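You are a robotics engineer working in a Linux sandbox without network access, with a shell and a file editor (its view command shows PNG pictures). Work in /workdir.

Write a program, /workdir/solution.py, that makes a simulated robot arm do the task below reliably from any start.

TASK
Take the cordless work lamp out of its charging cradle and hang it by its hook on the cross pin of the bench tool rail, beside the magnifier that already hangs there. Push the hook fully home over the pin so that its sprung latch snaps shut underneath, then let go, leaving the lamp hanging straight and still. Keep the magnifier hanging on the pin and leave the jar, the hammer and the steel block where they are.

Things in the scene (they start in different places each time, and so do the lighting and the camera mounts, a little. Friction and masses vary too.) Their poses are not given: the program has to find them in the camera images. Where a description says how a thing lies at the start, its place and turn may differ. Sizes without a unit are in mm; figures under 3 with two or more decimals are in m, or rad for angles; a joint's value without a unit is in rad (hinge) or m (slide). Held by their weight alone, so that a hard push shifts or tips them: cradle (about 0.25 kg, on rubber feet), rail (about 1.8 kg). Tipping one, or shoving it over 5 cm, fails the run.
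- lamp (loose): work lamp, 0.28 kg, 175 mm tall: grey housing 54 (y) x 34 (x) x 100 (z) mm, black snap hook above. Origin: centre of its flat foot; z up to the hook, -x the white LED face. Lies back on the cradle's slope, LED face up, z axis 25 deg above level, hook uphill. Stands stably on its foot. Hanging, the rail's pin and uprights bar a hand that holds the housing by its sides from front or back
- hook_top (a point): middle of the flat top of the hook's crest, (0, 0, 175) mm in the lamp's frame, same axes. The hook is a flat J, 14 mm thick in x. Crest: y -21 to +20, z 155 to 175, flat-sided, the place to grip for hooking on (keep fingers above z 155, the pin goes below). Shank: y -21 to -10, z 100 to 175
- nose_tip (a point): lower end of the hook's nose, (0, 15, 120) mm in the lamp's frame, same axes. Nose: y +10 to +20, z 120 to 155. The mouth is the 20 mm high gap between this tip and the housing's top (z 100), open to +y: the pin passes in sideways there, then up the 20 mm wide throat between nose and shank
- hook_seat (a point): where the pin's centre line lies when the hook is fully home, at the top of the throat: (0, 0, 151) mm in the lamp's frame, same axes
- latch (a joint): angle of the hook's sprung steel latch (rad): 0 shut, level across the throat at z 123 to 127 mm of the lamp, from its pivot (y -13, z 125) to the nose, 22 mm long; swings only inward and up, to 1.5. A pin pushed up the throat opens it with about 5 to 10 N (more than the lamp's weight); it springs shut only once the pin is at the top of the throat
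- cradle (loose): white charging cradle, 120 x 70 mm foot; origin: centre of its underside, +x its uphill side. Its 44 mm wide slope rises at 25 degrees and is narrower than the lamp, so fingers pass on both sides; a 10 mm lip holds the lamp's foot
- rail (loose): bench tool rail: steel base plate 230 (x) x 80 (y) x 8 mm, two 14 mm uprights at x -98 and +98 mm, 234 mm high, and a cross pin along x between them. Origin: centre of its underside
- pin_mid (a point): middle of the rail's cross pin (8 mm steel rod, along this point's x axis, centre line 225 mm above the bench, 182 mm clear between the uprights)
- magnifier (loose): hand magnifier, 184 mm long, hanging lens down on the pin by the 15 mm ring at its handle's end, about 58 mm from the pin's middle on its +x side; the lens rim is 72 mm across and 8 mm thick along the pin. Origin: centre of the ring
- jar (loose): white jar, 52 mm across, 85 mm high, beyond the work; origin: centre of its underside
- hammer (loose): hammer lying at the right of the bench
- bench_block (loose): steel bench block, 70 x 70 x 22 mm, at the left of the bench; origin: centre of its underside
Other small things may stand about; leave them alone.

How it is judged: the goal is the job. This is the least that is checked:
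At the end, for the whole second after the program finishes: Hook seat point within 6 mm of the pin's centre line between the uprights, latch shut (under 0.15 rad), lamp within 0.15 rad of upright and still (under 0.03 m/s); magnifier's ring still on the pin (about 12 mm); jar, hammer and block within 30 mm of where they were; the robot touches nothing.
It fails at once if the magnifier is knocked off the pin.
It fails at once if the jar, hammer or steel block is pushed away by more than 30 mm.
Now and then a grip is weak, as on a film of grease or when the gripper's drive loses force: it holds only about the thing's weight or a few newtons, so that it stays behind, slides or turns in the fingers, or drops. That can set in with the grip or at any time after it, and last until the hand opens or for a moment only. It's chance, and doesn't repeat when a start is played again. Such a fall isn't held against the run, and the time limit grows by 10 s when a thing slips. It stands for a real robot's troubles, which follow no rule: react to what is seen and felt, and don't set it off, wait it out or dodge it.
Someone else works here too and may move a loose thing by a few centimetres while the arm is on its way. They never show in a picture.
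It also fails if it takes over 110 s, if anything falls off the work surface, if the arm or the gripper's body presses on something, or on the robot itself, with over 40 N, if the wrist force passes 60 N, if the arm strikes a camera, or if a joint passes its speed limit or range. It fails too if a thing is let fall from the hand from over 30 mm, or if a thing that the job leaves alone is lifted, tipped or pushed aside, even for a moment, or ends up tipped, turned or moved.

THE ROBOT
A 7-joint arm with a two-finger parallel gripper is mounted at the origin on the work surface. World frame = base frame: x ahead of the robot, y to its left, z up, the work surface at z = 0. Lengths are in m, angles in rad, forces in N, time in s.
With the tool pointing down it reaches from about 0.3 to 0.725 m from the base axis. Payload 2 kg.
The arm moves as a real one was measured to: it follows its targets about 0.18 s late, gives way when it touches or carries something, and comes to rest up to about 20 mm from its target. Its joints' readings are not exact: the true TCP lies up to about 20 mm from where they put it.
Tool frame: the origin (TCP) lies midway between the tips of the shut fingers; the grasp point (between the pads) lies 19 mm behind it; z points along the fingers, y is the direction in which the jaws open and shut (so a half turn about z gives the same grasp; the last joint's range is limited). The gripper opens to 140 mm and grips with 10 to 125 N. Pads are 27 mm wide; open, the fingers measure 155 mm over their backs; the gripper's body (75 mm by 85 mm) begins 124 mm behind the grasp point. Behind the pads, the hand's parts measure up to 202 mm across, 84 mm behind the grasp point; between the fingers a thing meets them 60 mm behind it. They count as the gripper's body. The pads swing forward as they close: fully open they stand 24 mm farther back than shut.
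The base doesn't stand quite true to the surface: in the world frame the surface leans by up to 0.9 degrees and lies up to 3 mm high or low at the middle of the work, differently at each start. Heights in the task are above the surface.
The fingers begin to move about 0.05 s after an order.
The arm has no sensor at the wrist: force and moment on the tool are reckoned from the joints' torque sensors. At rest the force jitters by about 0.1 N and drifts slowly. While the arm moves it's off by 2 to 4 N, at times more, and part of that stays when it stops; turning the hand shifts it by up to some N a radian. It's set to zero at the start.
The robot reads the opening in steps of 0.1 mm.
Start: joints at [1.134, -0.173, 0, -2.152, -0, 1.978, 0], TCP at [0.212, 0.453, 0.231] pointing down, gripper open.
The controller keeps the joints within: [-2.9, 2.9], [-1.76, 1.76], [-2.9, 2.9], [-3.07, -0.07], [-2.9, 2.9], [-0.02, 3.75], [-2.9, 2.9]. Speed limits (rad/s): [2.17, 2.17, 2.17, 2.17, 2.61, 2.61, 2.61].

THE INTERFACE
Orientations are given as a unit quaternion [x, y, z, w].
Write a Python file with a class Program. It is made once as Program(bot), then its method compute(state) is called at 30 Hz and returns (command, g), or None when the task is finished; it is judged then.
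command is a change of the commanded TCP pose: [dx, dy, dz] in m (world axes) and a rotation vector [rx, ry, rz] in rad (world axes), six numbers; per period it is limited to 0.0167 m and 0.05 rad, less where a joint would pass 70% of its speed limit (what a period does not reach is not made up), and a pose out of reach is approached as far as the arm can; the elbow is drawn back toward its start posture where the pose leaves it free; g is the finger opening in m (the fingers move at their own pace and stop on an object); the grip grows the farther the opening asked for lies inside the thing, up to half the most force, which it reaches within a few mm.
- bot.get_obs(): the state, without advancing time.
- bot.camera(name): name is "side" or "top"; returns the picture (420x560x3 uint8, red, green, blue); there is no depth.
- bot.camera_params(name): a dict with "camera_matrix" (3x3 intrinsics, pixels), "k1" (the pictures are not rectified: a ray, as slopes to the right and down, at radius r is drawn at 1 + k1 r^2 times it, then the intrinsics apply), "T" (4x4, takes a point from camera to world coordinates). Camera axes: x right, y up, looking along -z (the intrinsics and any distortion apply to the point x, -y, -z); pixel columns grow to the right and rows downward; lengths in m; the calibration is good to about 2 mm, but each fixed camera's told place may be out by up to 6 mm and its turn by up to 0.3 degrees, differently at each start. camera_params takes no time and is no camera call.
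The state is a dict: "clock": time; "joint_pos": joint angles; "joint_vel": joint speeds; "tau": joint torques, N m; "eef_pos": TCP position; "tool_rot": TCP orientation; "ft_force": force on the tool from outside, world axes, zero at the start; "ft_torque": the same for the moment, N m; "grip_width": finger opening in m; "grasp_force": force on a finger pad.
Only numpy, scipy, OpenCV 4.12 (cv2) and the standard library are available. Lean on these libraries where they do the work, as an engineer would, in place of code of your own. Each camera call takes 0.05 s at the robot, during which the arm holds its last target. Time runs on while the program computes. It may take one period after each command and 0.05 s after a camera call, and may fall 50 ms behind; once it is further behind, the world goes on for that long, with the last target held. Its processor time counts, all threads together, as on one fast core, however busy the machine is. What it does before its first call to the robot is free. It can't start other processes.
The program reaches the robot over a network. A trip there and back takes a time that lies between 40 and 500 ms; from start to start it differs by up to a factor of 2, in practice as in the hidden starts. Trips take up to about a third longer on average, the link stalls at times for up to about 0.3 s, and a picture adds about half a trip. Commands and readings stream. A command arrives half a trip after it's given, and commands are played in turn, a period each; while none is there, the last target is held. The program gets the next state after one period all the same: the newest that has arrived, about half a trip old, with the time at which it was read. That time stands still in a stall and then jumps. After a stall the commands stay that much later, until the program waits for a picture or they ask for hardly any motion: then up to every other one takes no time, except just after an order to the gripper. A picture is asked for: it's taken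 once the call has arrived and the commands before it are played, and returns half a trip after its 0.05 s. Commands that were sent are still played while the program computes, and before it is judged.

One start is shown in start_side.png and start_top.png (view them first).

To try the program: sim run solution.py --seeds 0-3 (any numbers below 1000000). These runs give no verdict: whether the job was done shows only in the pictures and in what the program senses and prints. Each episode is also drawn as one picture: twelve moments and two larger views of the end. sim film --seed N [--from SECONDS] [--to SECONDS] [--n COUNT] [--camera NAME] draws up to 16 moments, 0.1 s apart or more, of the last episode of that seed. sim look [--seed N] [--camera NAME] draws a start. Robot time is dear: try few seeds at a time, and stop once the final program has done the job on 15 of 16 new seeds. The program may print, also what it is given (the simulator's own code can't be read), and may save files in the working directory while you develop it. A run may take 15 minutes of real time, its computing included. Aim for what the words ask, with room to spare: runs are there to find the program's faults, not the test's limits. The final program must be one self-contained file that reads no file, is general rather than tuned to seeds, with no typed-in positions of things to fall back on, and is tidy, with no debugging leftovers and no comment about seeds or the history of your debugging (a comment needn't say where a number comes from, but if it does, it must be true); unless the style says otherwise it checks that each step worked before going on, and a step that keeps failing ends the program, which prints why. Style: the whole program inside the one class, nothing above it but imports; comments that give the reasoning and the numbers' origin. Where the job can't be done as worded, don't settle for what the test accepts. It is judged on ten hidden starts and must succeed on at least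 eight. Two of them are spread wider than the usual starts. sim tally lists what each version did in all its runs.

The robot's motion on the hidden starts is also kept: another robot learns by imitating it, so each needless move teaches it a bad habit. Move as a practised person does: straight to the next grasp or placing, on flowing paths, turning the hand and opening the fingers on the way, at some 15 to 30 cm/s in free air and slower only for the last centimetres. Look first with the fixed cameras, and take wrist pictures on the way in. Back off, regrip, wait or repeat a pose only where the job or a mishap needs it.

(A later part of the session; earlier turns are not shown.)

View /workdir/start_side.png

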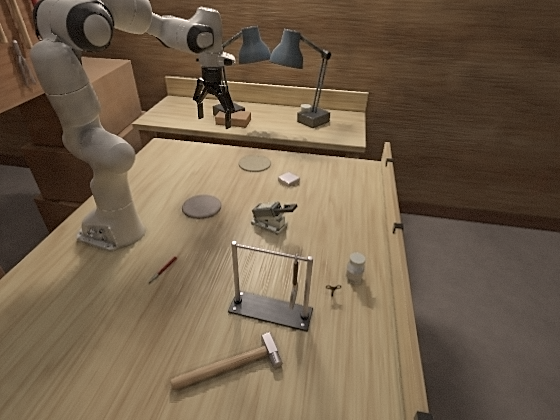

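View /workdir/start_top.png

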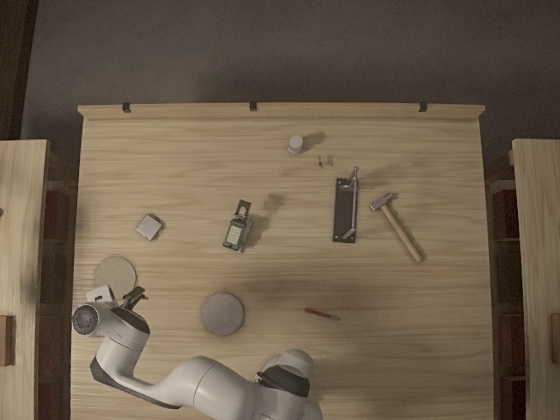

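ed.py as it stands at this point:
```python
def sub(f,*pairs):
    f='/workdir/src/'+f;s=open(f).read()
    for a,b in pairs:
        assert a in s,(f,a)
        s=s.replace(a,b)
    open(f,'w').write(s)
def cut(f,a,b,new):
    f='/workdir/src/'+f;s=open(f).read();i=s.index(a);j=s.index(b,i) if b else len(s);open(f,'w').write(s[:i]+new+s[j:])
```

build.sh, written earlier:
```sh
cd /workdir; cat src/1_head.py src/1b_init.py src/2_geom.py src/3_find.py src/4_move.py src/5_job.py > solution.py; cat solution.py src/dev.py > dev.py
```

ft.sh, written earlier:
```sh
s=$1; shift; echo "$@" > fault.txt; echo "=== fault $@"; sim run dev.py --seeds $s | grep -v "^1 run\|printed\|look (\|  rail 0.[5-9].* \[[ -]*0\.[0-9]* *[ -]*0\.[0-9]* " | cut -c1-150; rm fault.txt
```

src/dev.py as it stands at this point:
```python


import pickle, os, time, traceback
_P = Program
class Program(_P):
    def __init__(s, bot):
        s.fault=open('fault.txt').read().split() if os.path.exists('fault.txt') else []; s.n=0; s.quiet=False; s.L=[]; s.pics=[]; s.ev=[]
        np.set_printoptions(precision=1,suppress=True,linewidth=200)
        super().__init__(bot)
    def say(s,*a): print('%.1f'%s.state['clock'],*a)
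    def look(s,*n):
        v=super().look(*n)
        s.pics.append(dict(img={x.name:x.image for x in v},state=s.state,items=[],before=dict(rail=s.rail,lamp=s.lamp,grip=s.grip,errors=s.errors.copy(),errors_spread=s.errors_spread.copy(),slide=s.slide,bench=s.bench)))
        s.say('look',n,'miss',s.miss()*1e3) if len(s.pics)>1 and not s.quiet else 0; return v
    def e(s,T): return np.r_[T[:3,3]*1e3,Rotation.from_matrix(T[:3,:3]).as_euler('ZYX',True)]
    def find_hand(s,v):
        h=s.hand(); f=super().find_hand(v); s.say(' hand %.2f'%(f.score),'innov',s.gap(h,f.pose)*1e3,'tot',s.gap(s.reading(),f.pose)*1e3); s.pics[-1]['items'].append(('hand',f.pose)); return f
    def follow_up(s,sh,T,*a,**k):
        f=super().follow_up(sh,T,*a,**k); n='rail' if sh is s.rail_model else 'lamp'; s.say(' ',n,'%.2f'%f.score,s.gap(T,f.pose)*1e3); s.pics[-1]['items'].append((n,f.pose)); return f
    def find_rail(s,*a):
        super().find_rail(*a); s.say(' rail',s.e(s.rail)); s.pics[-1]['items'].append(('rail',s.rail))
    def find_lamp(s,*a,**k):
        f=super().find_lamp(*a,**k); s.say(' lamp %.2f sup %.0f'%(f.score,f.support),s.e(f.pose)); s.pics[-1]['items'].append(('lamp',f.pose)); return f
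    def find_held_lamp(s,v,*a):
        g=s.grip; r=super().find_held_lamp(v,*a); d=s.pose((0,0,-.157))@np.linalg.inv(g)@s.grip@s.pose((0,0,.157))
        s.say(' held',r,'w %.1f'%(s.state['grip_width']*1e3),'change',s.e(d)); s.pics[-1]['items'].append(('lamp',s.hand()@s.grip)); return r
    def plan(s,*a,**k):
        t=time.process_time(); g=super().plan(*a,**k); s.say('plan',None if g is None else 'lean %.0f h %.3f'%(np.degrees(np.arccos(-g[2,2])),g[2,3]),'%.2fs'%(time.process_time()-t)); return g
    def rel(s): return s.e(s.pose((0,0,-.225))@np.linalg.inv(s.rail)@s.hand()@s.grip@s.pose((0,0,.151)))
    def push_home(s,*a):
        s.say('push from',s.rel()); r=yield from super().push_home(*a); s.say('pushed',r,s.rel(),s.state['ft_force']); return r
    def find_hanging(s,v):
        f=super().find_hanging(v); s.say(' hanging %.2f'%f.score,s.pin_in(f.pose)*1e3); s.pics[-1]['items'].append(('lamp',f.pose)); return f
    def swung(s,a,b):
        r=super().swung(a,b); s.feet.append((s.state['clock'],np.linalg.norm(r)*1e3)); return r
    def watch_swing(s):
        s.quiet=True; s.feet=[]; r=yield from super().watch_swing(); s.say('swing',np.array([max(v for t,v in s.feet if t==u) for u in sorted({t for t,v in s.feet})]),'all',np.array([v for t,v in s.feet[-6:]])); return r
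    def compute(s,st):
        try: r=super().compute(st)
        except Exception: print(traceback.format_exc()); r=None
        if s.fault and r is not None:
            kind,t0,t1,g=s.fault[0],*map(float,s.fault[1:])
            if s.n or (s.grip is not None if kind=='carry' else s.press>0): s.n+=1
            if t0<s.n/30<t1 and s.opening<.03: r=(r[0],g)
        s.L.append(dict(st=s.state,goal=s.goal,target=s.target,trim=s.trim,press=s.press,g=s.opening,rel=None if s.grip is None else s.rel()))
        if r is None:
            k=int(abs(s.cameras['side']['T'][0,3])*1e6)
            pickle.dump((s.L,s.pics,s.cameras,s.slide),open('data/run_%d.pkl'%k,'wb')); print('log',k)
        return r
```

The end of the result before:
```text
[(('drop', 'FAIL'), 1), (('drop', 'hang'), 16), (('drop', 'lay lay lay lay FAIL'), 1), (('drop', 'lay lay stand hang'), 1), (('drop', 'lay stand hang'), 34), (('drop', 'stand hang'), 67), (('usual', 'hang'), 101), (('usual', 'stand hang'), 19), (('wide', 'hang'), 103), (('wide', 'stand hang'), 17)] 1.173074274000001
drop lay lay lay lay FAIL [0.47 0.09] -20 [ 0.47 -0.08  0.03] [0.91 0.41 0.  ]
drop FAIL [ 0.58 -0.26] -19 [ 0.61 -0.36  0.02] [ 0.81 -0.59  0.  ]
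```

```bash
cd /workdir; cp src/dev.py /tmp/dev_keep.py; python3 - <<'E'
from ed import *
sub('dev.py',("    def rel(s)","""    def housing_grasps(s,leans):
        g,w=super().housing_grasps(leans)
        if s.fault and s.fault[0]=='carry' and leans[0]<80 and s.n and not hasattr(s,'once'): s.once=1; return [],w
        return g,w
    def on_pin(s,h,a,f):
        if s.fault and s.fault[0]=='aim' and a in (0.048,-0.001) and s.n<2 and s.grip is not None: s.n+=1; h+=float(s.fault[1])
        return super().on_pin(h,a,f)
    def rel(s)"""),("if s.fault and r is not None:","if s.fault and s.fault[0]!='aim' and r is not None:"))
E
sh build.sh; sh ft.sh 23 carry 1.7 2.3 0.045; sh ft.sh 29 aim 0.012
```

```text
=== fault carry 1.7 2.3 0.045
seed 23: ran (66.13 s, 6.94 s of it while the program computed)
  peaks (forces smoothed over 0.04 s; joint_speed as a share of its limit): {'wrist_N': 16.3, 'joint_speed': 0.56}
    0.7  rail [538.6 302.9  -0.3 -11.4  -0.1  -0.3]
    0.7  lamp 0.63 sup 105 [ 493.4 -236.3   47.4  -36.5   64.5    0.2]
    0.7  hand 0.51 innov [-17.   -6.   -2.  -18.2  15.4  16.7] tot [-17.   -6.   -2.  -18.2  15.4  16.7]
    0.7 plan lean 55 h 0.147 0.10s
    6.7  hand 0.49 innov [ 1.9 -0.7 -0.2  0.9 -2.7 -3.6] tot [-4.7  8.5 -3.5 17.8 12.8 10.6]
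    6.7   lamp 0.57 [ 0.2 -0.1  0.3 -0.  -0.1 -1.8]
    Mishap: the lamp slipped out of the fingers
    14.2   lamp 0.19 [  6.1 -37.6  -0.   -0.    0.  -69.3]
    15.1  lamp 0.56 sup 82 [538.5 -67.3  20.6  29.6  87.1  60.1]
    15.1 plan None 0.00s
    15.1 plan lean 90 h 0.070 0.04s
    22.6  hand 0.61 innov [-0.7 -0.7  0.1  2.8 -3.5 -4.5] tot [-11.7   6.7  -3.3  12.1  14.9   6.8]
    22.6   lamp 0.60 [0.1 0.  0.1 0.  0.  0.7]
    30.5 plan lean 55 h 0.067 0.04s
    33.6  hand 0.44 innov [ 1.4  0.3 -0.6  6.8  5.   1.5] tot [-12.7   5.7  -0.8  16.1  24.8   9.9]
    33.6   lamp 0.58 [ 0.3 -0.5 -0.3 -0.   0.3 -1.2]
    42.3 plan lean 45 h 0.144 0.02s
    44.3  hand 0.54 innov [-0.7 -0.4 -0.2  0.9 -3.  -0.4] tot [-11.8   4.8  -3.2   9.6  10.6  11.2]
    44.3   lamp 0.47 [ 0.5 -1.1 -0.3  0.2  0.4 -0.4]
    50.2  hand 0.37 innov [-0.6 -1.7 -4.3 -6.5  1.  -3.1] tot [-11.7  -5.1  -9.6  -3.9  17.8  -1.4]
    50.2  held True w 39.3 change [ 1.1 -1.2  3.7 -0.   1.  -0.5]
    52.6 push from [-3.2 -3.2 41.6 -0.2 -0.1 -0.1]
    54.8 pushed True [-3.9 -1.5  0.2  0.   0.4  0.3] [1.9 0.2 9.9]
    57.1  hanging 0.58 [ -0. 150.]
    64.6 swing [8.4 5.4 7.3 6.9 4.4 5.8 4.9 3.6 3.6 3.4 2.4] all [0.4 1.1 2.4 0.8 2.  1.3]
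    The lamp hangs on the pin, latched and still.
    log 724496
seed 23 drawn, picture: /workdir/pics/film_48_23.png
=== fault aim 0.012
seed 29: ran (30.55 s, 2.4 s of it while the program computed)
  peaks (forces smoothed over 0.04 s; joint_speed as a share of its limit): {'wrist_N': 14.31, 'joint_speed': 0.54}
    0.7  rail [524.2 291.    0.1  -4.9  -0.   -1.4]
    0.7  lamp 0.64 sup 113 [ 464.8 -133.3   47.1  -25.1   64.7   -0.7]
    0.7  hand 0.52 innov [ -8.9  -3.2   0.2 -11.5  18.8  10.6] tot [ -8.9  -3.2   0.2 -11.5  18.8  10.6]
    0.7 plan lean 45 h 0.144 0.04s
    6.3  hand 0.56 innov [ 2.2  4.6 -1.   5.  -1.1  1.7] tot [-0.8 12.  -2.3 19.4 13.8 11.2]
    6.3   lamp 0.55 [-0.  -0.1  0.1 -0.1 -0.  -0.1]
    12.4  hand 0.49 innov [-1.6 -1.8 -4.8 -6.  -2.4 -0. ] tot [-5.8 -1.2 -9.1 -7.2 15.4  0.9]
    12.4  held True w 38.9 change [ 2.4 -0.8  2.4  0.   1.5 -0.2]
    The pin caught at the mouth; backing out.
    18.3  hand 0.46 innov [-0.7 -1.1 -1.4  1.4 -0.9 -1. ] tot [-5.8 -1.2 -8.9 -6.  15.1  0.7]
    18.3  held True w 38.9 change [-2.3 -0.5  0.9 -0.  -1.4 -0.2]
    20.5 push from [-3.9 -3.3 36.1 -0.2 -0.1  0.1]
    22.6 pushed True [-2.8  0.1 -1.4 -0.1  0.4  0. ] [-0.7 -4.4 17.1]
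    25.0  hanging 0.51 [  0.  150.8]
    29.1 swing [3.  2.6 2.6 2.6 1.5] all [0.6 1.1 1.5 0.5 0.9 0.5]
    The lamp hangs on the pin, latched and still.
    log 702006
seed 29 drawn, picture: /workdir/pics/film_49_29.png
```

```bash
cd /workdir; ls fault.txt 2>&1; md5sum solution.py; sim run solution.py --seeds 100-107 | grep -v "printed"; sim run solution.py --seeds 108-115 | grep -v printed
```

```text
ls: cannot access 'fault.txt': No such file or directory
c8645d397c02d3a50060be851835304d  solution.py
seed 100: ran (22.74 s, 1.76 s of it while the program computed)
  peaks (forces smoothed over 0.04 s; joint_speed as a share of its limit): {'wrist_N': 12.31, 'joint_speed': 0.52}
    The lamp hangs on the pin, latched and still.
seed 101: ran (23.45 s, 1.98 s of it while the program computed)
  peaks (forces smoothed over 0.04 s; joint_speed as a share of its limit): {'wrist_N': 12.31, 'joint_speed': 0.47}
    The lamp hangs on the pin, latched and still.
seed 102: ran (25.95 s, 1.91 s of it while the program computed)
  peaks (forces smoothed over 0.04 s; joint_speed as a share of its limit): {'wrist_N': 12.42, 'joint_speed': 0.52}
    The lamp hangs on the pin, latched and still.
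seed 103: ran (23.85 s, 1.85 s of it while the program computed)
  peaks (forces smoothed over 0.04 s; joint_speed as a share of its limit): {'wrist_N': 15.19, 'joint_speed': 0.47}
    The lamp hangs on the pin, latched and still.
seed 104: ran (23.82 s, 1.68 s of it while the program computed)
  peaks (forces smoothed over 0.04 s; joint_speed as a share of its limit): {'wrist_N': 11.89, 'joint_speed': 0.51}
    The lamp hangs on the pin, latched and still.
seed 105: ran (26.62 s, 1.94 s of it while the program computed)
  peaks (forces smoothed over 0.04 s; joint_speed as a share of its limit): {'wrist_N': 11.69, 'joint_speed': 0.54}
    The lamp hangs on the pin, latched and still.
seed 106: ran (25.27 s, 1.86 s of it while the program computed)
  peaks (forces smoothed over 0.04 s; joint_speed as a share of its limit): {'wrist_N': 11.63, 'joint_speed': 0.45}
    The lamp hangs on the pin, latched and still.
seed 107: ran (25.07 s, 2.17 s of it while the program computed)
  peaks (forces smoothed over 0.04 s; joint_speed as a share of its limit): {'wrist_N': 12.81, 'joint_speed': 0.67}
    The lamp hangs on the pin, latched and still.
seed 100 drawn, picture: /workdir/pics/film_57_100.png
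seed 101 drawn, picture: /workdir/pics/film_57_101.png
seed 102 drawn, picture: /workdir/pics/film_57_102.png
seed 103 drawn, picture: /workdir/pics/film_57_103.png
seed 104 drawn, picture: /workdir/pics/film_57_104.png
seed 105 drawn, picture: /workdir/pics/film_57_105.png
seed 106 drawn, picture: /workdir/pics/film_57_106.png
seed 107 drawn, picture: /workdir/pics/film_57_107.png
8 run
seed 108: ran (31.28 s, 2.34 s of it while the program computed)
  peaks (forces smoothed over 0.04 s; joint_speed as a share of its limit): {'wrist_N': 12.96, 'joint_speed': 0.53}
    The lamp hangs on the pin, latched and still.
seed 109: ran (22.92 s, 1.89 s of it while the program computed)
  peaks (forces smoothed over 0.04 s; joint_speed as a share of its limit): {'wrist_N': 13.75, 'joint_speed': 0.47}
    The lamp hangs on the pin, latched and still.
seed 110: ran (20.88 s, 1.91 s of it while the program computed)
  peaks (forces smoothed over 0.04 s; joint_speed as a share of its limit): {'wrist_N': 12.15, 'joint_speed': 0.44}
    The lamp hangs on the pin, latched and still.
seed 111: ran (28.97 s, 1.78 s of it while the program computed)
  peaks (forces smoothed over 0.04 s; joint_speed as a share of its limit): {'wrist_N': 14.69, 'joint_speed': 0.49}
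    The lamp hangs on the pin, latched and still.
seed 112: ran (24.06 s, 1.89 s of it while the program computed)
  peaks (forces smoothed over 0.04 s; joint_speed as a share of its limit): {'wrist_N': 11.83, 'joint_speed': 0.54}
    The lamp hangs on the pin, latched and still.
seed 113: ran (33.36 s, 2.39 s of it while the program computed)
  peaks (forces smoothed over 0.04 s; joint_speed as a share of its limit): {'wrist_N': 11.12, 'joint_speed': 0.52}
    Mishap: the lamp slipped out of the fingers
    The lamp hangs on the pin, latched and still.
seed 114: ran (21.84 s, 1.93 s of it while the program computed)
  peaks (forces smoothed over 0.04 s; joint_speed as a share of its limit): {'wrist_N': 14.27, 'joint_speed': 0.47}
    The lamp hangs on the pin, latched and still.
seed 115: ran (21.11 s, 1.77 s of it while the program computed)
  peaks (forces smoothed over 0.04 s; joint_speed as a share of its limit): {'wrist_N': 9.88, 'joint_speed': 0.45}
    The lamp hangs on the pin, latched and still.
seed 108 drawn, picture: /workdir/pics/film_65_108.png
seed 109 drawn, picture: /workdir/pics/film_65_109.png
seed 110 drawn, picture: /workdir/pics/film_65_110.png
seed 111 drawn, picture: /workdir/pics/film_65_111.png
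seed 112 drawn, picture: /workdir/pics/film_65_112.png
seed 113 drawn, picture: /workdir/pics/film_65_113.png
seed 114 drawn, picture: /workdir/pics/film_65_114.png
seed 115 drawn, picture: /workdir/pics/film_65_115.png
8 run
```

```bash
cd /workdir && md5sum solution.py && python3 -c "
import cv2,glob,numpy as np
fs=[f'pics/film_57_{s}.png' for s in range(100,108)]+[f'pics/film_65_{s}.png' for s in range(108,116)]
t=[]
for f in fs:
    im=cv2.imread(f); c=im[675:]; c=cv2.resize(c,(900,int(c.shape[0]*900/c.shape[1])),interpolation=cv2.INTER_AREA)
    cv2.putText(c,f[-7:-4],(5,50),0,0.9,(0,0,255),2); t.append(c)
for k in range(2):
    cv2.imwrite(f'pics/end{k}.png',np.vstack([np.hstack(t[8*k+i:8*k+i+2]) for i in range(0,8,2)]))
"; sim tally | tail -30
```

View /workdir/pics/end0.png

View /workdir/pics/end1.png

View /workdir/pics/film_65_113.png

View /workdir/pics/film_65_108.png

```text
c8645d397c02d3a50060be851835304d  solution.py
version 1, probe.py: 2 runs, on seeds 0-1; peak wrist force 0 N, highest fall 0 mm, largest shift of a thing to be left alone 0 mm
version 2, probe.py: 14 runs, on seeds 0-13; peak wrist force 0 N, highest fall 0 mm, largest shift of a thing to be left alone 0 mm
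version 3, exp1.py: 2 runs, on seeds 0-1; peak wrist force 2 N, highest fall 0 mm, largest shift of a thing to be left alone 0 mm
version 4, dev.py: 2 runs, on seeds 0-1; peak wrist force 19 N, highest fall 0 mm, largest shift of a thing to be left alone 0 mm
version 5, dev.py: 8 runs, on seeds 2-9; peak wrist force 18 N, highest fall 0 mm, largest shift of a thing to be left alone 0 mm
version 6, dev.py: 4 runs, on seeds 10-13; peak wrist force 15 N, highest fall 0 mm, largest shift of a thing to be left alone 1 mm
version 7, dev.py: 8 runs, on seeds 14-21; peak wrist force 17 N, highest fall 0 mm, largest shift of a thing to be left alone 0 mm
version 8, dev.py: 4 runs, on seeds 22-25; peak wrist force 16 N, highest fall 55 mm, largest shift of a thing to be left alone 0 mm
version 9, dev.py: 3 runs, on seeds 26-28; peak wrist force 18 N, highest fall 90 mm, largest shift of a thing to be left alone 0 mm
version 10, dev.py: 2 runs, on seeds 23,29; peak wrist force 16 N, highest fall 64 mm, largest shift of a thing to be left alone 0 mm
version 11, solution.py as it stands: 16 runs, on seeds 100-115; peak wrist force 15 N, highest fall 0 mm, largest shift of a thing to be left alone 0 mm
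```

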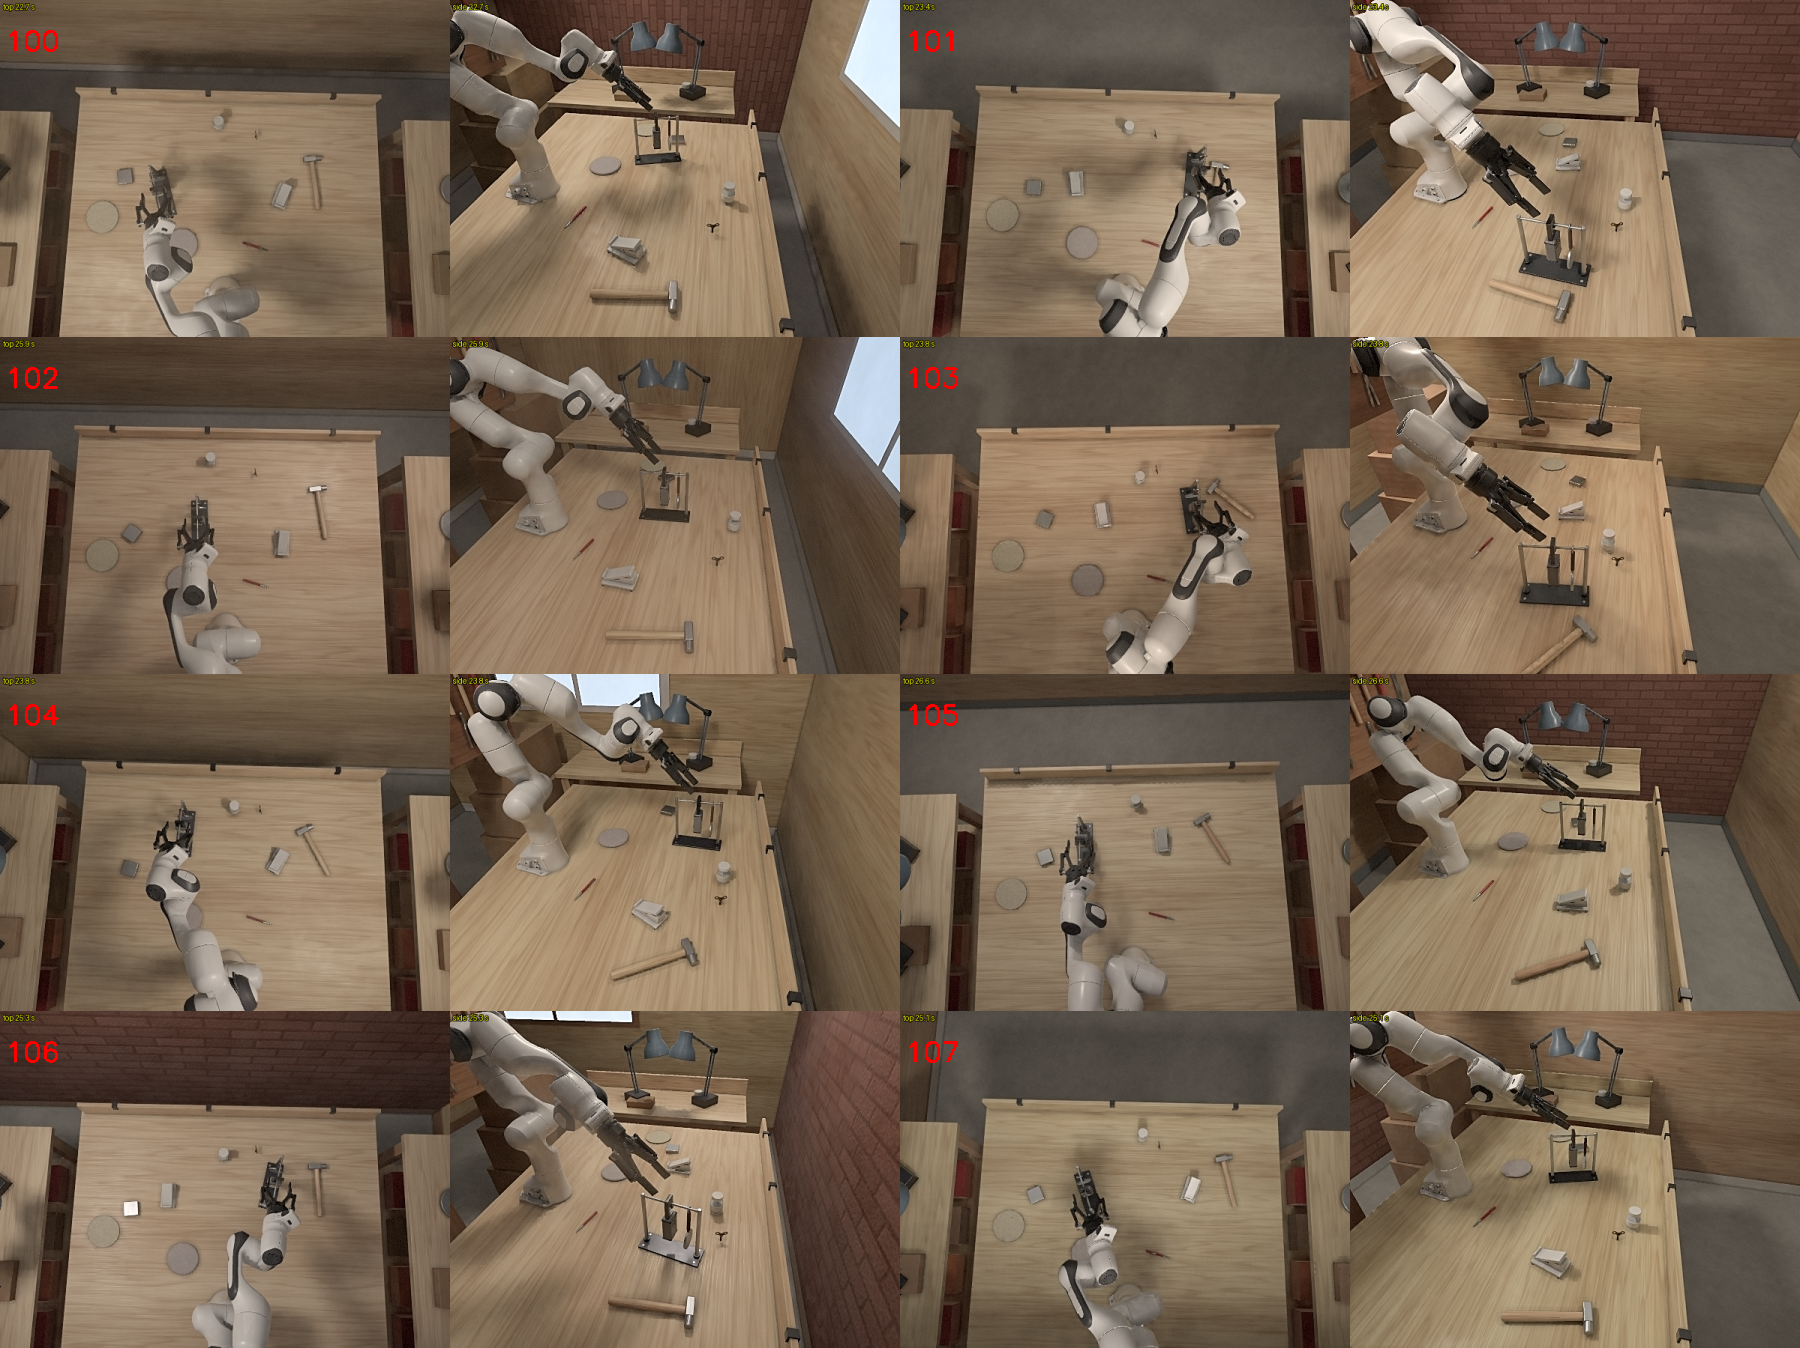

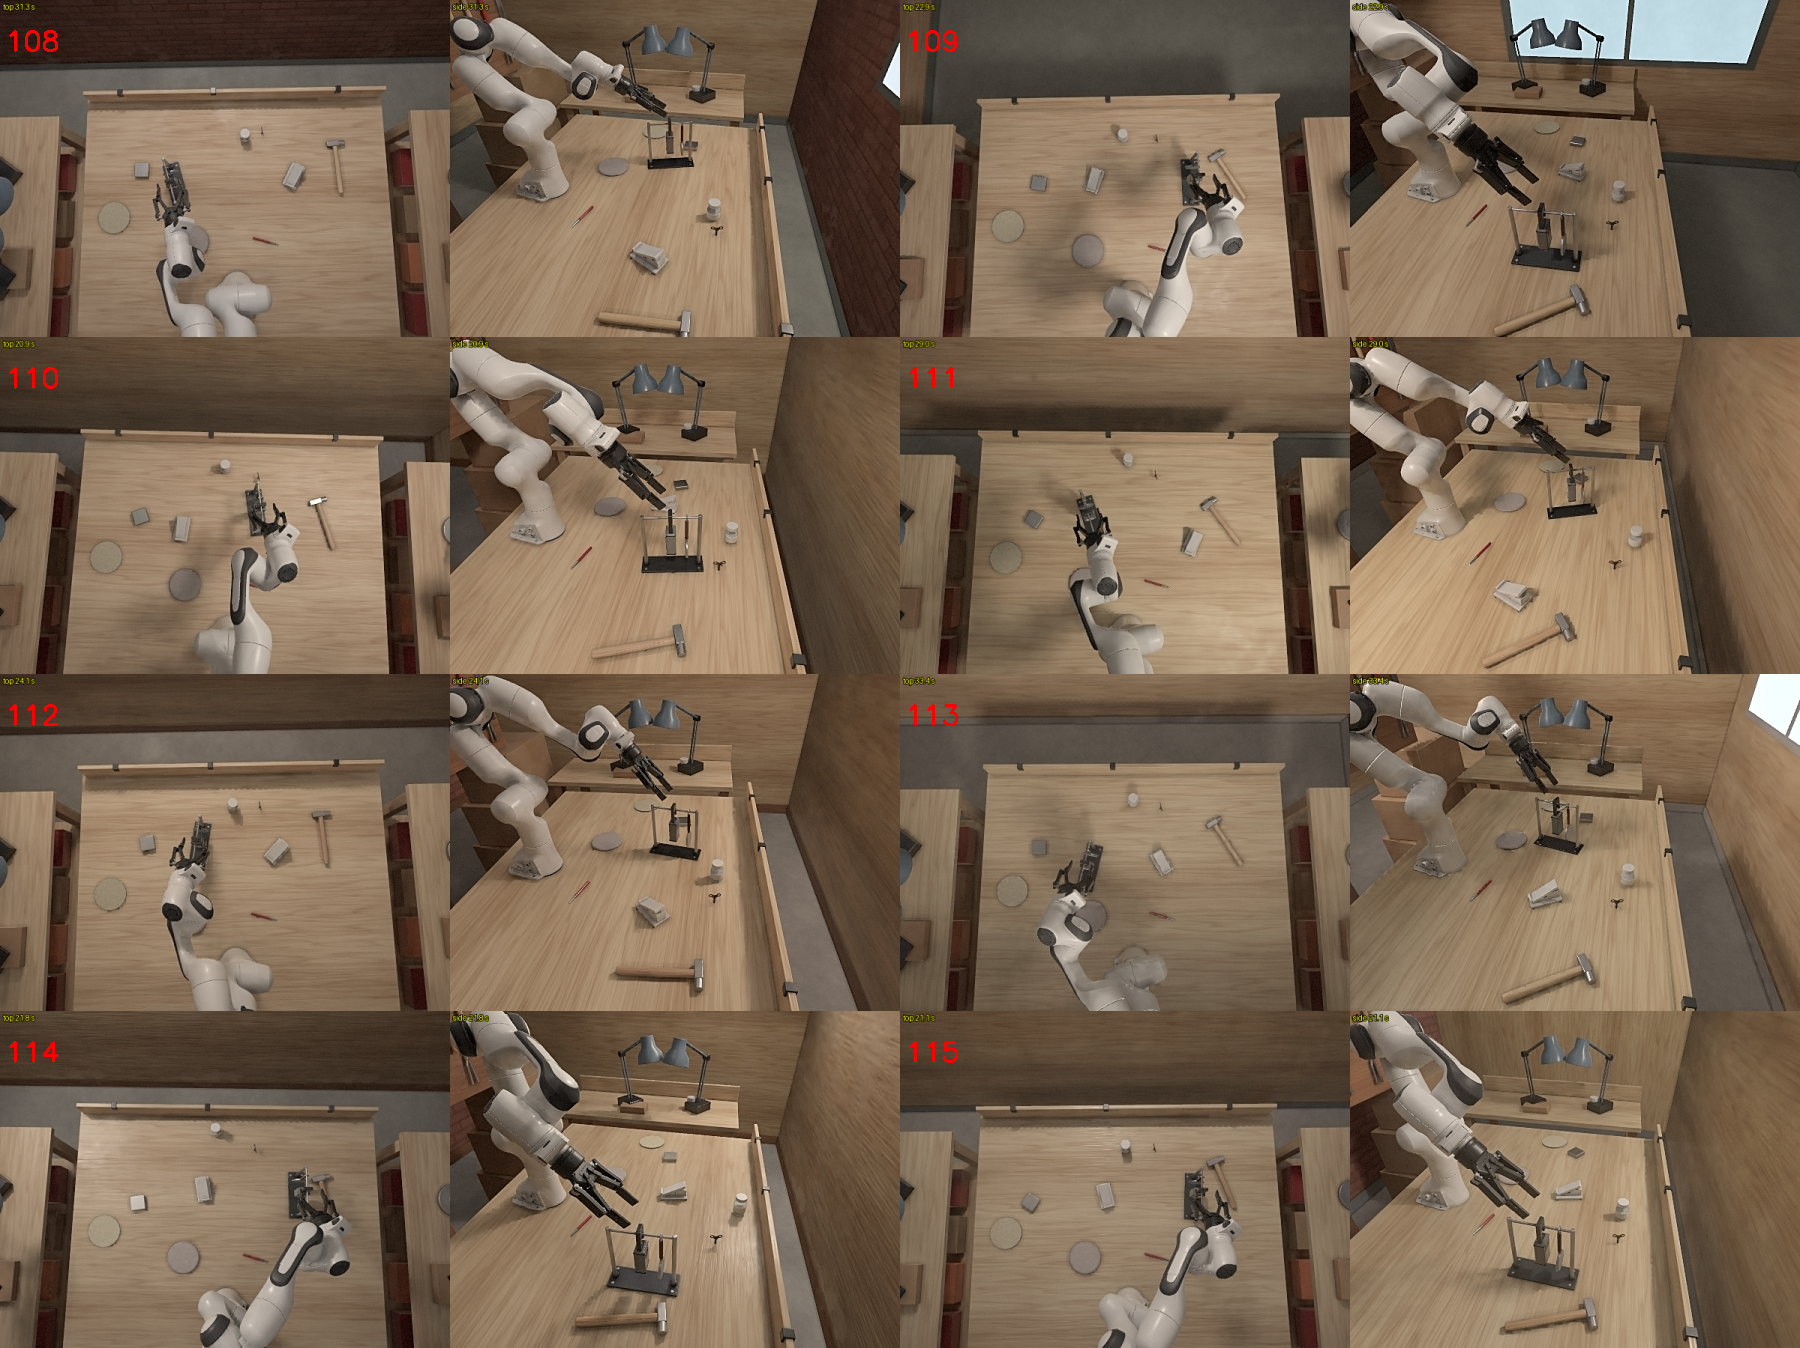

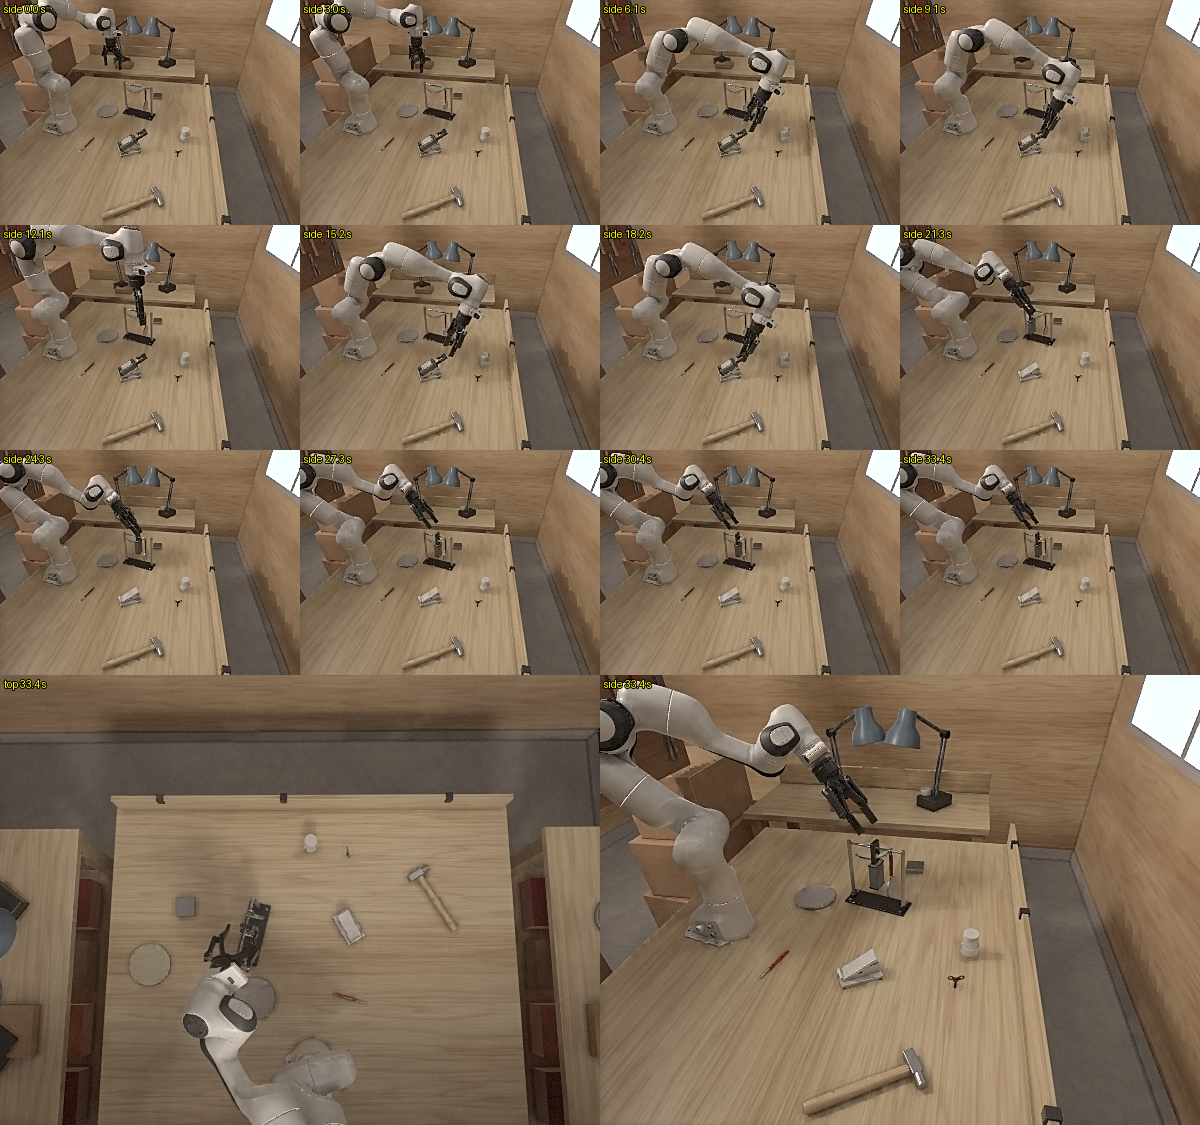

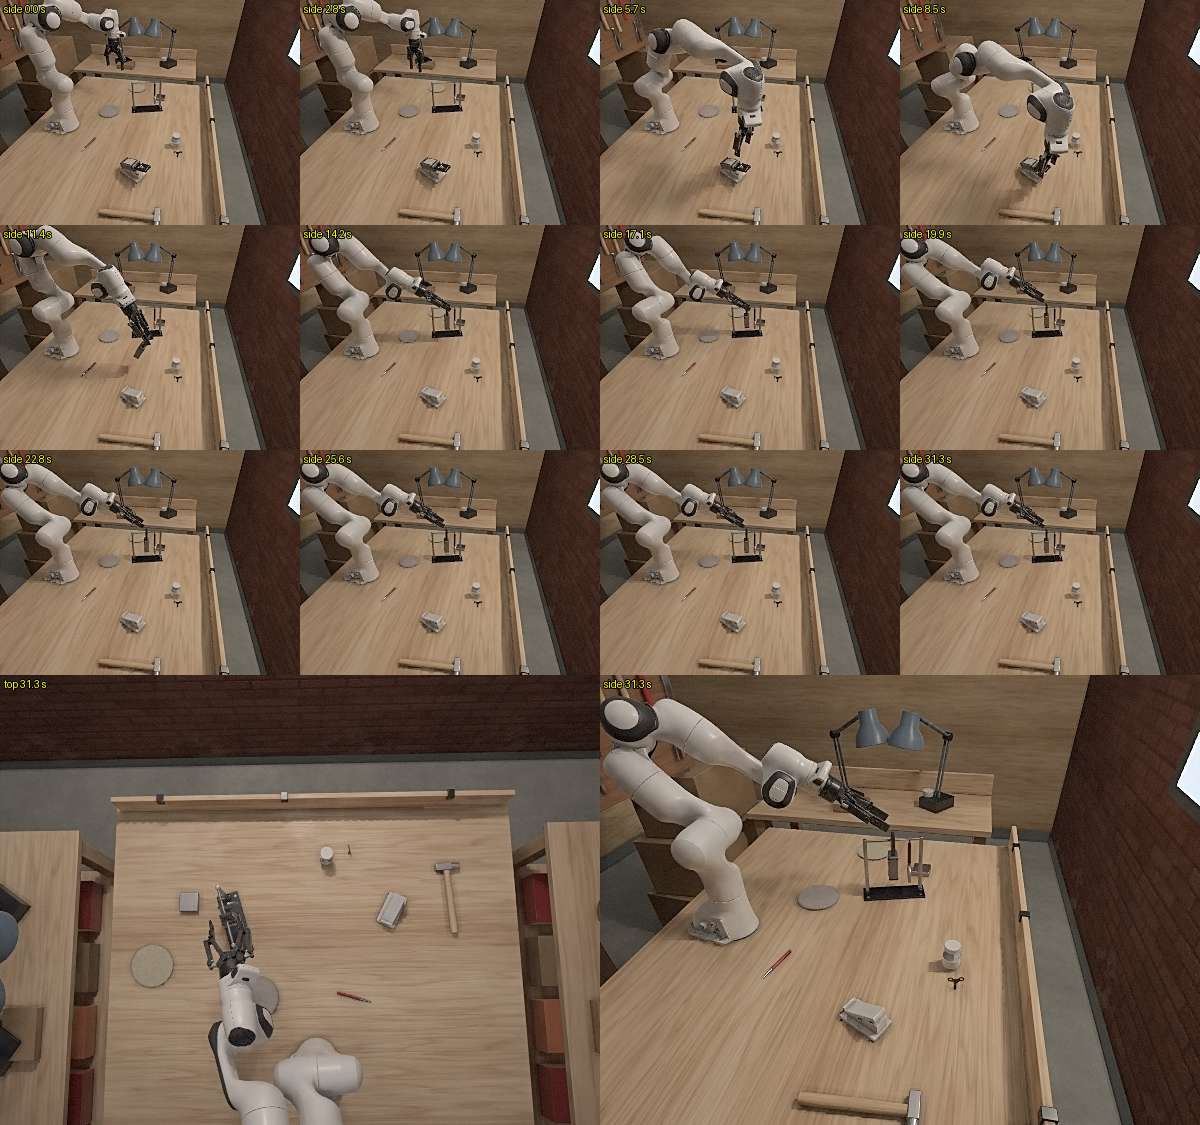

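```bash
cd /workdir && grep -n "def " solution.py | tail -25; grep -n -B45 -A12 "latched and still" solution.py; ls; grep -il "stand" *.log logs/* 2>/dev/null | head
```

```text
861:    def hovering(self, T, distance=0.06):
864:    def facing_for(self, grip):
869:    def approach_legs(self, T):
877:    def lift_legs(self, T, grip, upright=True):
884:    def carry_legs(self, T, grip, facing):
893:    def hang_legs(self, T, grip, joints):
902:    def put_legs(self, T, grip, joints, upright=True):
939:    def plan(self, grasps, onward):
958:    def hook_grasps(self):
968:    def housing_grasps(self, leans):
981:    def survey(self):
996:    def take(self, grasp, width):
1032:    def thread(self):
1064:    def push_home(self, slack):
1072:        def seated():
1076:        def lean_on():
1093:    def hang(self):
1115:    def put_down(self, upright):
1136:    def open_fingers(self):
1140:    def let_go(self, rise):
1155:    def relocate(self):
1187:    def watch_swing(self):
1202:    def attempt(self):
1238:    def recover(self):
1252:    def job(self):
1220-            legs = self.lift_legs(self.hand(), self.grip)
1221-            yield from self.travel(legs + self.carry_legs(legs[-1][0], self.grip, self.facing))
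1222-            yield from self.hang()
1223-            yield from self.relocate()
1224-            return
1225-        # No one grip serves: stand the lamp up first. If even that is barred by the rail or by the
1226-        # arm's reach, take it from straight above and lay it down in a handier place.
1227-        for upright, leans in ((True, (55, 50, 60, 45, 65, 70)), (False, (90, 100, 80, 110))):
1228-            grasps, width = self.housing_grasps(leans)
1229-            if upright and self.lamp[2, 2] > 0.9:
1230-                grasps, width = self.hook_grasps(), self.HOOK_WIDTH
1231-            grasp = self.plan(grasps, partial(self.put_legs, upright=upright))
1232-            if grasp is not None:
1233-                yield from self.take(grasp, width)
1234-                yield from self.put_down(upright)
1235-                return
1236-        raise self.GiveUp("no grip on the lamp is in reach")
1237-
1238-    def recover(self):
1239-        """After a mishap: get the hand empty and clear, and know where the lamp is."""
1240-        self.press, self.trim_axes = 0.0, np.ones(6)
1241-        if self.grip is not None and not self.hooked(self.hand() @ self.grip):
1242-            try:
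1243-                yield from self.put_down(upright=True)
1244-                return
1245-            except self.Mishap as mishap:
1246-                if self.grip is not None:
1247-                    raise self.GiveUp("the lamp cannot be put down") from mishap
1248-                print("Mishap:", mishap)
1249-        yield from self.let_go(0.05)
1250-        yield from self.relocate()
1251-
1252-    def job(self):
1253-        self.survey()
1254-        for _ in range(8):
1255-            try:
1256-                yield from self.attempt()
1257-            except self.Mishap as mishap:
1258-                print("Mishap:", mishap)
1259-                yield from self.recover()
1260-            # The stop was felt, and the picture rules out that the lamp still hangs on its latch.
1261-            seated = self.hooked(self.lamp) and self.pin_in(self.lamp)[1] > self.SEAT - 0.014
1262-            if self.latched and seated:
1263-                if not (yield from self.watch_swing()):
1264-                    raise self.GiveUp("the lamp hangs on the pin but keeps swinging")
1265:                print("The lamp hangs on the pin, latched and still.")
1266-                return
1267-        raise self.GiveUp("eight attempts did not get the lamp onto its seat")
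an.py
an2.py
an3.py
an4.py
an5.py
an6.py
an7.py
build.sh
cov.py
data
dev.py
ed.py
exp1.py
ft.sh
ident.py
ident2.py
ident3.py
kin.py
o2.py
o3.py
offline.py
pics
probe.py
replay.py
replay2.py
show.py
solution.py
src
start_side.png
start_top.png
v2.py
v3.py
v4.py
vtest.py
vz.py
```

```bash
cd /workdir && sed -n 1187,1201p solution.py; ls data | head -30; cat src/dev.py | head -80; grep -l "put_down\|put down" /tmp/bash_jobs.*/*/stdout 2>/dev/null | xargs grep -h "^ *[0-9.]* .*put_down" | head -20
```

```text
    def watch_swing(self):
        """Wait until the lamp hangs still. Returns whether it does.

        It swings with a period near 0.7 s, so 0.03 m/s at the foot is 6.5 mm from end to end.
        Uneven pauses keep the pictures from catching the same moment of each swing.
        """
        recent = deque(maxlen=4)
        for count in range(40):
            recent += self.look("side")
            if len(recent) == 4 and all(np.linalg.norm(self.swung(*pair)) < 0.0025
                                        for pair in combinations(recent, 2)):
                return True
            yield from self.pause(0.15 * (count % 3))
        return False

exp1_0.pkl
exp1_1.pkl
fits.pkl
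run_681069.pkl
run_683823.pkl
run_688100.pkl
run_688728.pkl
run_693033.pkl
run_699290.pkl
run_700550.pkl
run_701506.pkl
run_701669.pkl
run_701962.pkl
run_701980.pkl
run_702006.pkl
run_703205.pkl
run_706347.pkl
run_707949.pkl
run_709158.pkl
run_710672.pkl
run_711638.pkl
run_711670.pkl
run_713117.pkl
run_714588.pkl
run_718229.pkl
run_718859.pkl
run_719146.pkl
run_720452.pkl
run_724496.pkl
run_725668.pkl


import pickle, os, time, traceback
_P = Program
class Program(_P):
    def __init__(s, bot):
        s.fault=open('fault.txt').read().split() if os.path.exists('fault.txt') else []; s.n=0; s.quiet=False; s.L=[]; s.pics=[]; s.ev=[]
        np.set_printoptions(precision=1,suppress=True,linewidth=200)
        super().__init__(bot)
    def say(s,*a): print('%.1f'%s.state['clock'],*a)
    def look(s,*n):
        v=super().look(*n)
        s.pics.append(dict(img={x.name:x.image for x in v},state=s.state,items=[],before=dict(rail=s.rail,lamp=s.lamp,grip=s.grip,errors=s.errors.copy(),errors_spread=s.errors_spread.copy(),slide=s.slide,bench=s.bench)))
        s.say('look',n,'miss',s.miss()*1e3) if len(s.pics)>1 and not s.quiet else 0; return v
    def e(s,T): return np.r_[T[:3,3]*1e3,Rotation.from_matrix(T[:3,:3]).as_euler('ZYX',True)]
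    def find_hand(s,v):
        h=s.hand(); f=super().find_hand(v); s.say(' hand %.2f'%(f.score),'innov',s.gap(h,f.pose)*1e3,'tot',s.gap(s.reading(),f.pose)*1e3); s.pics[-1]['items'].append(('hand',f.pose)); return f
    def follow_up(s,sh,T,*a,**k):
        f=super().follow_up(sh,T,*a,**k); n='rail' if sh is s.rail_model else 'lamp'; s.say(' ',n,'%.2f'%f.score,s.gap(T,f.pose)*1e3); s.pics[-1]['items'].append((n,f.pose)); return f
    def find_rail(s,*a):
        super().find_rail(*a); s.say(' rail',s.e(s.rail)); s.pics[-1]['items'].append(('rail',s.rail))
    def find_lamp(s,*a,**k):
        f=super().find_lamp(*a,**k); s.say(' lamp %.2f sup %.0f'%(f.score,f.support),s.e(f.pose)); s.pics[-1]['items'].append(('lamp',f.pose)); return f
    def find_held_lamp(s,v,*a):
        g=s.grip; r=super().find_held_lamp(v,*a); d=s.pose((0,0,-.157))@np.linalg.inv(g)@s.grip@s.pose((0,0,.157))
        s.say(' held',r,'w %.1f'%(s.state['grip_width']*1e3),'change',s.e(d)); s.pics[-1]['items'].append(('lamp',s.hand()@s.grip)); return r
    def plan(s,*a,**k):
        t=time.process_time(); g=super().plan(*a,**k); s.say('plan',None if g is None else 'lean %.0f h %.3f'%(np.degrees(np.arccos(-g[2,2])),g[2,3]),'%.2fs'%(time.process_time()-t)); return g
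    def housing_grasps(s,leans):
        g,w=super().housing_grasps(leans)
        if s.fault and s.fault[0]=='carry' and leans[0]<80 and s.n and not hasattr(s,'once'): s.once=1; return [],w
        return g,w
    def on_pin(s,h,a,f):
        if s.fault and s.fault[0]=='aim' and a in (0.048,-0.001) and s.n<2 and s.grip is not None: s.n+=1; h+=float(s.fault[1])
        return super().on_pin(h,a,f)
    def rel(s): return s.e(s.pose((0,0,-.225))@np.linalg.inv(s.rail)@s.hand()@s.grip@s.pose((0,0,.151)))
    def push_home(s,*a):
        s.say('push from',s.rel()); r=yield from super().push_home(*a); s.say('pushed',r,s.rel(),s.state['ft_force']); return r
    def find_hanging(s,v):
        f=super().find_hanging(v); s.say(' hanging %.2f'%f.score,s.pin_in(f.pose)*1e3); s.pics[-1]['items'].append(('lamp',f.pose)); return f
    def swung(s,a,b):
        r=super().swung(a,b); s.feet.append((s.state['clock'],np.linalg.norm(r)*1e3)); return r
    def watch_swing(s):
        s.quiet=True; s.feet=[]; r=yield from super().watch_swing(); s.say('swing',np.array([max(v for t,v in s.feet if t==u) for u in sorted({t for t,v in s.feet})]),'all',np.array([v for t,v in s.feet[-6:]])); return r
    def compute(s,st):
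        try: r=super().compute(st)
        except Exception: print(traceback.format_exc()); r=None
        if s.fault and s.fault[0]!='aim' and r is not None:
            kind,t0,t1,g=s.fault[0],*map(float,s.fault[1:])
            if s.n or (s.grip is not None if kind=='carry' else s.press>0): s.n+=1
            if t0<s.n/30<t1 and s.opening<.03: r=(r[0],g)
        s.L.append(dict(st=s.state,goal=s.goal,target=s.target,trim=s.trim,press=s.press,g=s.opening,rel=None if s.grip is None else s.rel()))
        if r is None:
            k=int(abs(s.cameras['side']['T'][0,3])*1e6)
            pickle.dump((s.L,s.pics,s.cameras,s.slide),open('data/run_%d.pkl'%k,'wb')); print('log',k)
        return r
```

```bash
cd /workdir && python3 -c "
import pickle,glob,os,numpy as np
for f in sorted(glob.glob('data/run_*.pkl'),key=os.path.getmtime):
    L=pickle.load(open(f,'rb'))[0]
    segs=[];cur=[]
    for l in L:
        if l['rel'] is not None: cur.append(l)
        elif cur: segs.append(cur);cur=[]
    print(f[-10:-4],'%.0fs'%L[-1]['st']['clock'],[(round(np.median([l['st']['grip_width'] for l in s])*1e3), int(s[-1]['rel'][2]), int(s[-1]['rel'][4])) for s in segs])
"
```

```text
701506 17s [(39, -4, 0)]
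728131 21s [(41, -1, 0)]
706347 21s [(39, 0, 0)]
707949 19s [(39, -3, 0)]
700550 23s [(39, -6, 0)]
701669 23s [(39, -2, 0)]
688100 21s [(39, -3, 0)]
711638 23s [(39, -2, 0)]
730459 20s [(39, -2, 0)]
701980 21s [(40, -6, 0)]
713117 23s [(39, -1, 0)]
720452 30s [(53, -74, -1), (39, 0, 0)]
710672 30s [(53, -69, -1), (39, 3, 0)]
731934 34s [(40, 0, 0)]
688728 20s [(39, 0, 0)]
699290 22s [(39, 1, 0)]
718229 24s [(39, -1, 0)]
719146 31s [(53, -73, -1), (39, 0, 0)]
693033 23s [(39, -1, 0)]
703205 21s [(39, 1, 0)]
701962 21s [(39, 0, 0)]
711670 25s [(39, -1, 0)]
709158 30s [(39, 25, 42), (39, 0, 0)]
681069 37s [(52, -72, 0), (39, -1, 0)]
725668 26s [(39, 0, 0)]
718859 25s [(38, 1, 0)]
683823 42s [(39, -17, 1), (39, -10, 1), (39, -4, 0)]
714588 58s [(39, 51, 0), (52, -68, 1), (39, 0, 0)]
724496 65s [(39, 33, 15), (52, -204, 89), (51, -70, 0), (39, 0, 0)]
702006 29s [(39, -1, 0)]
```

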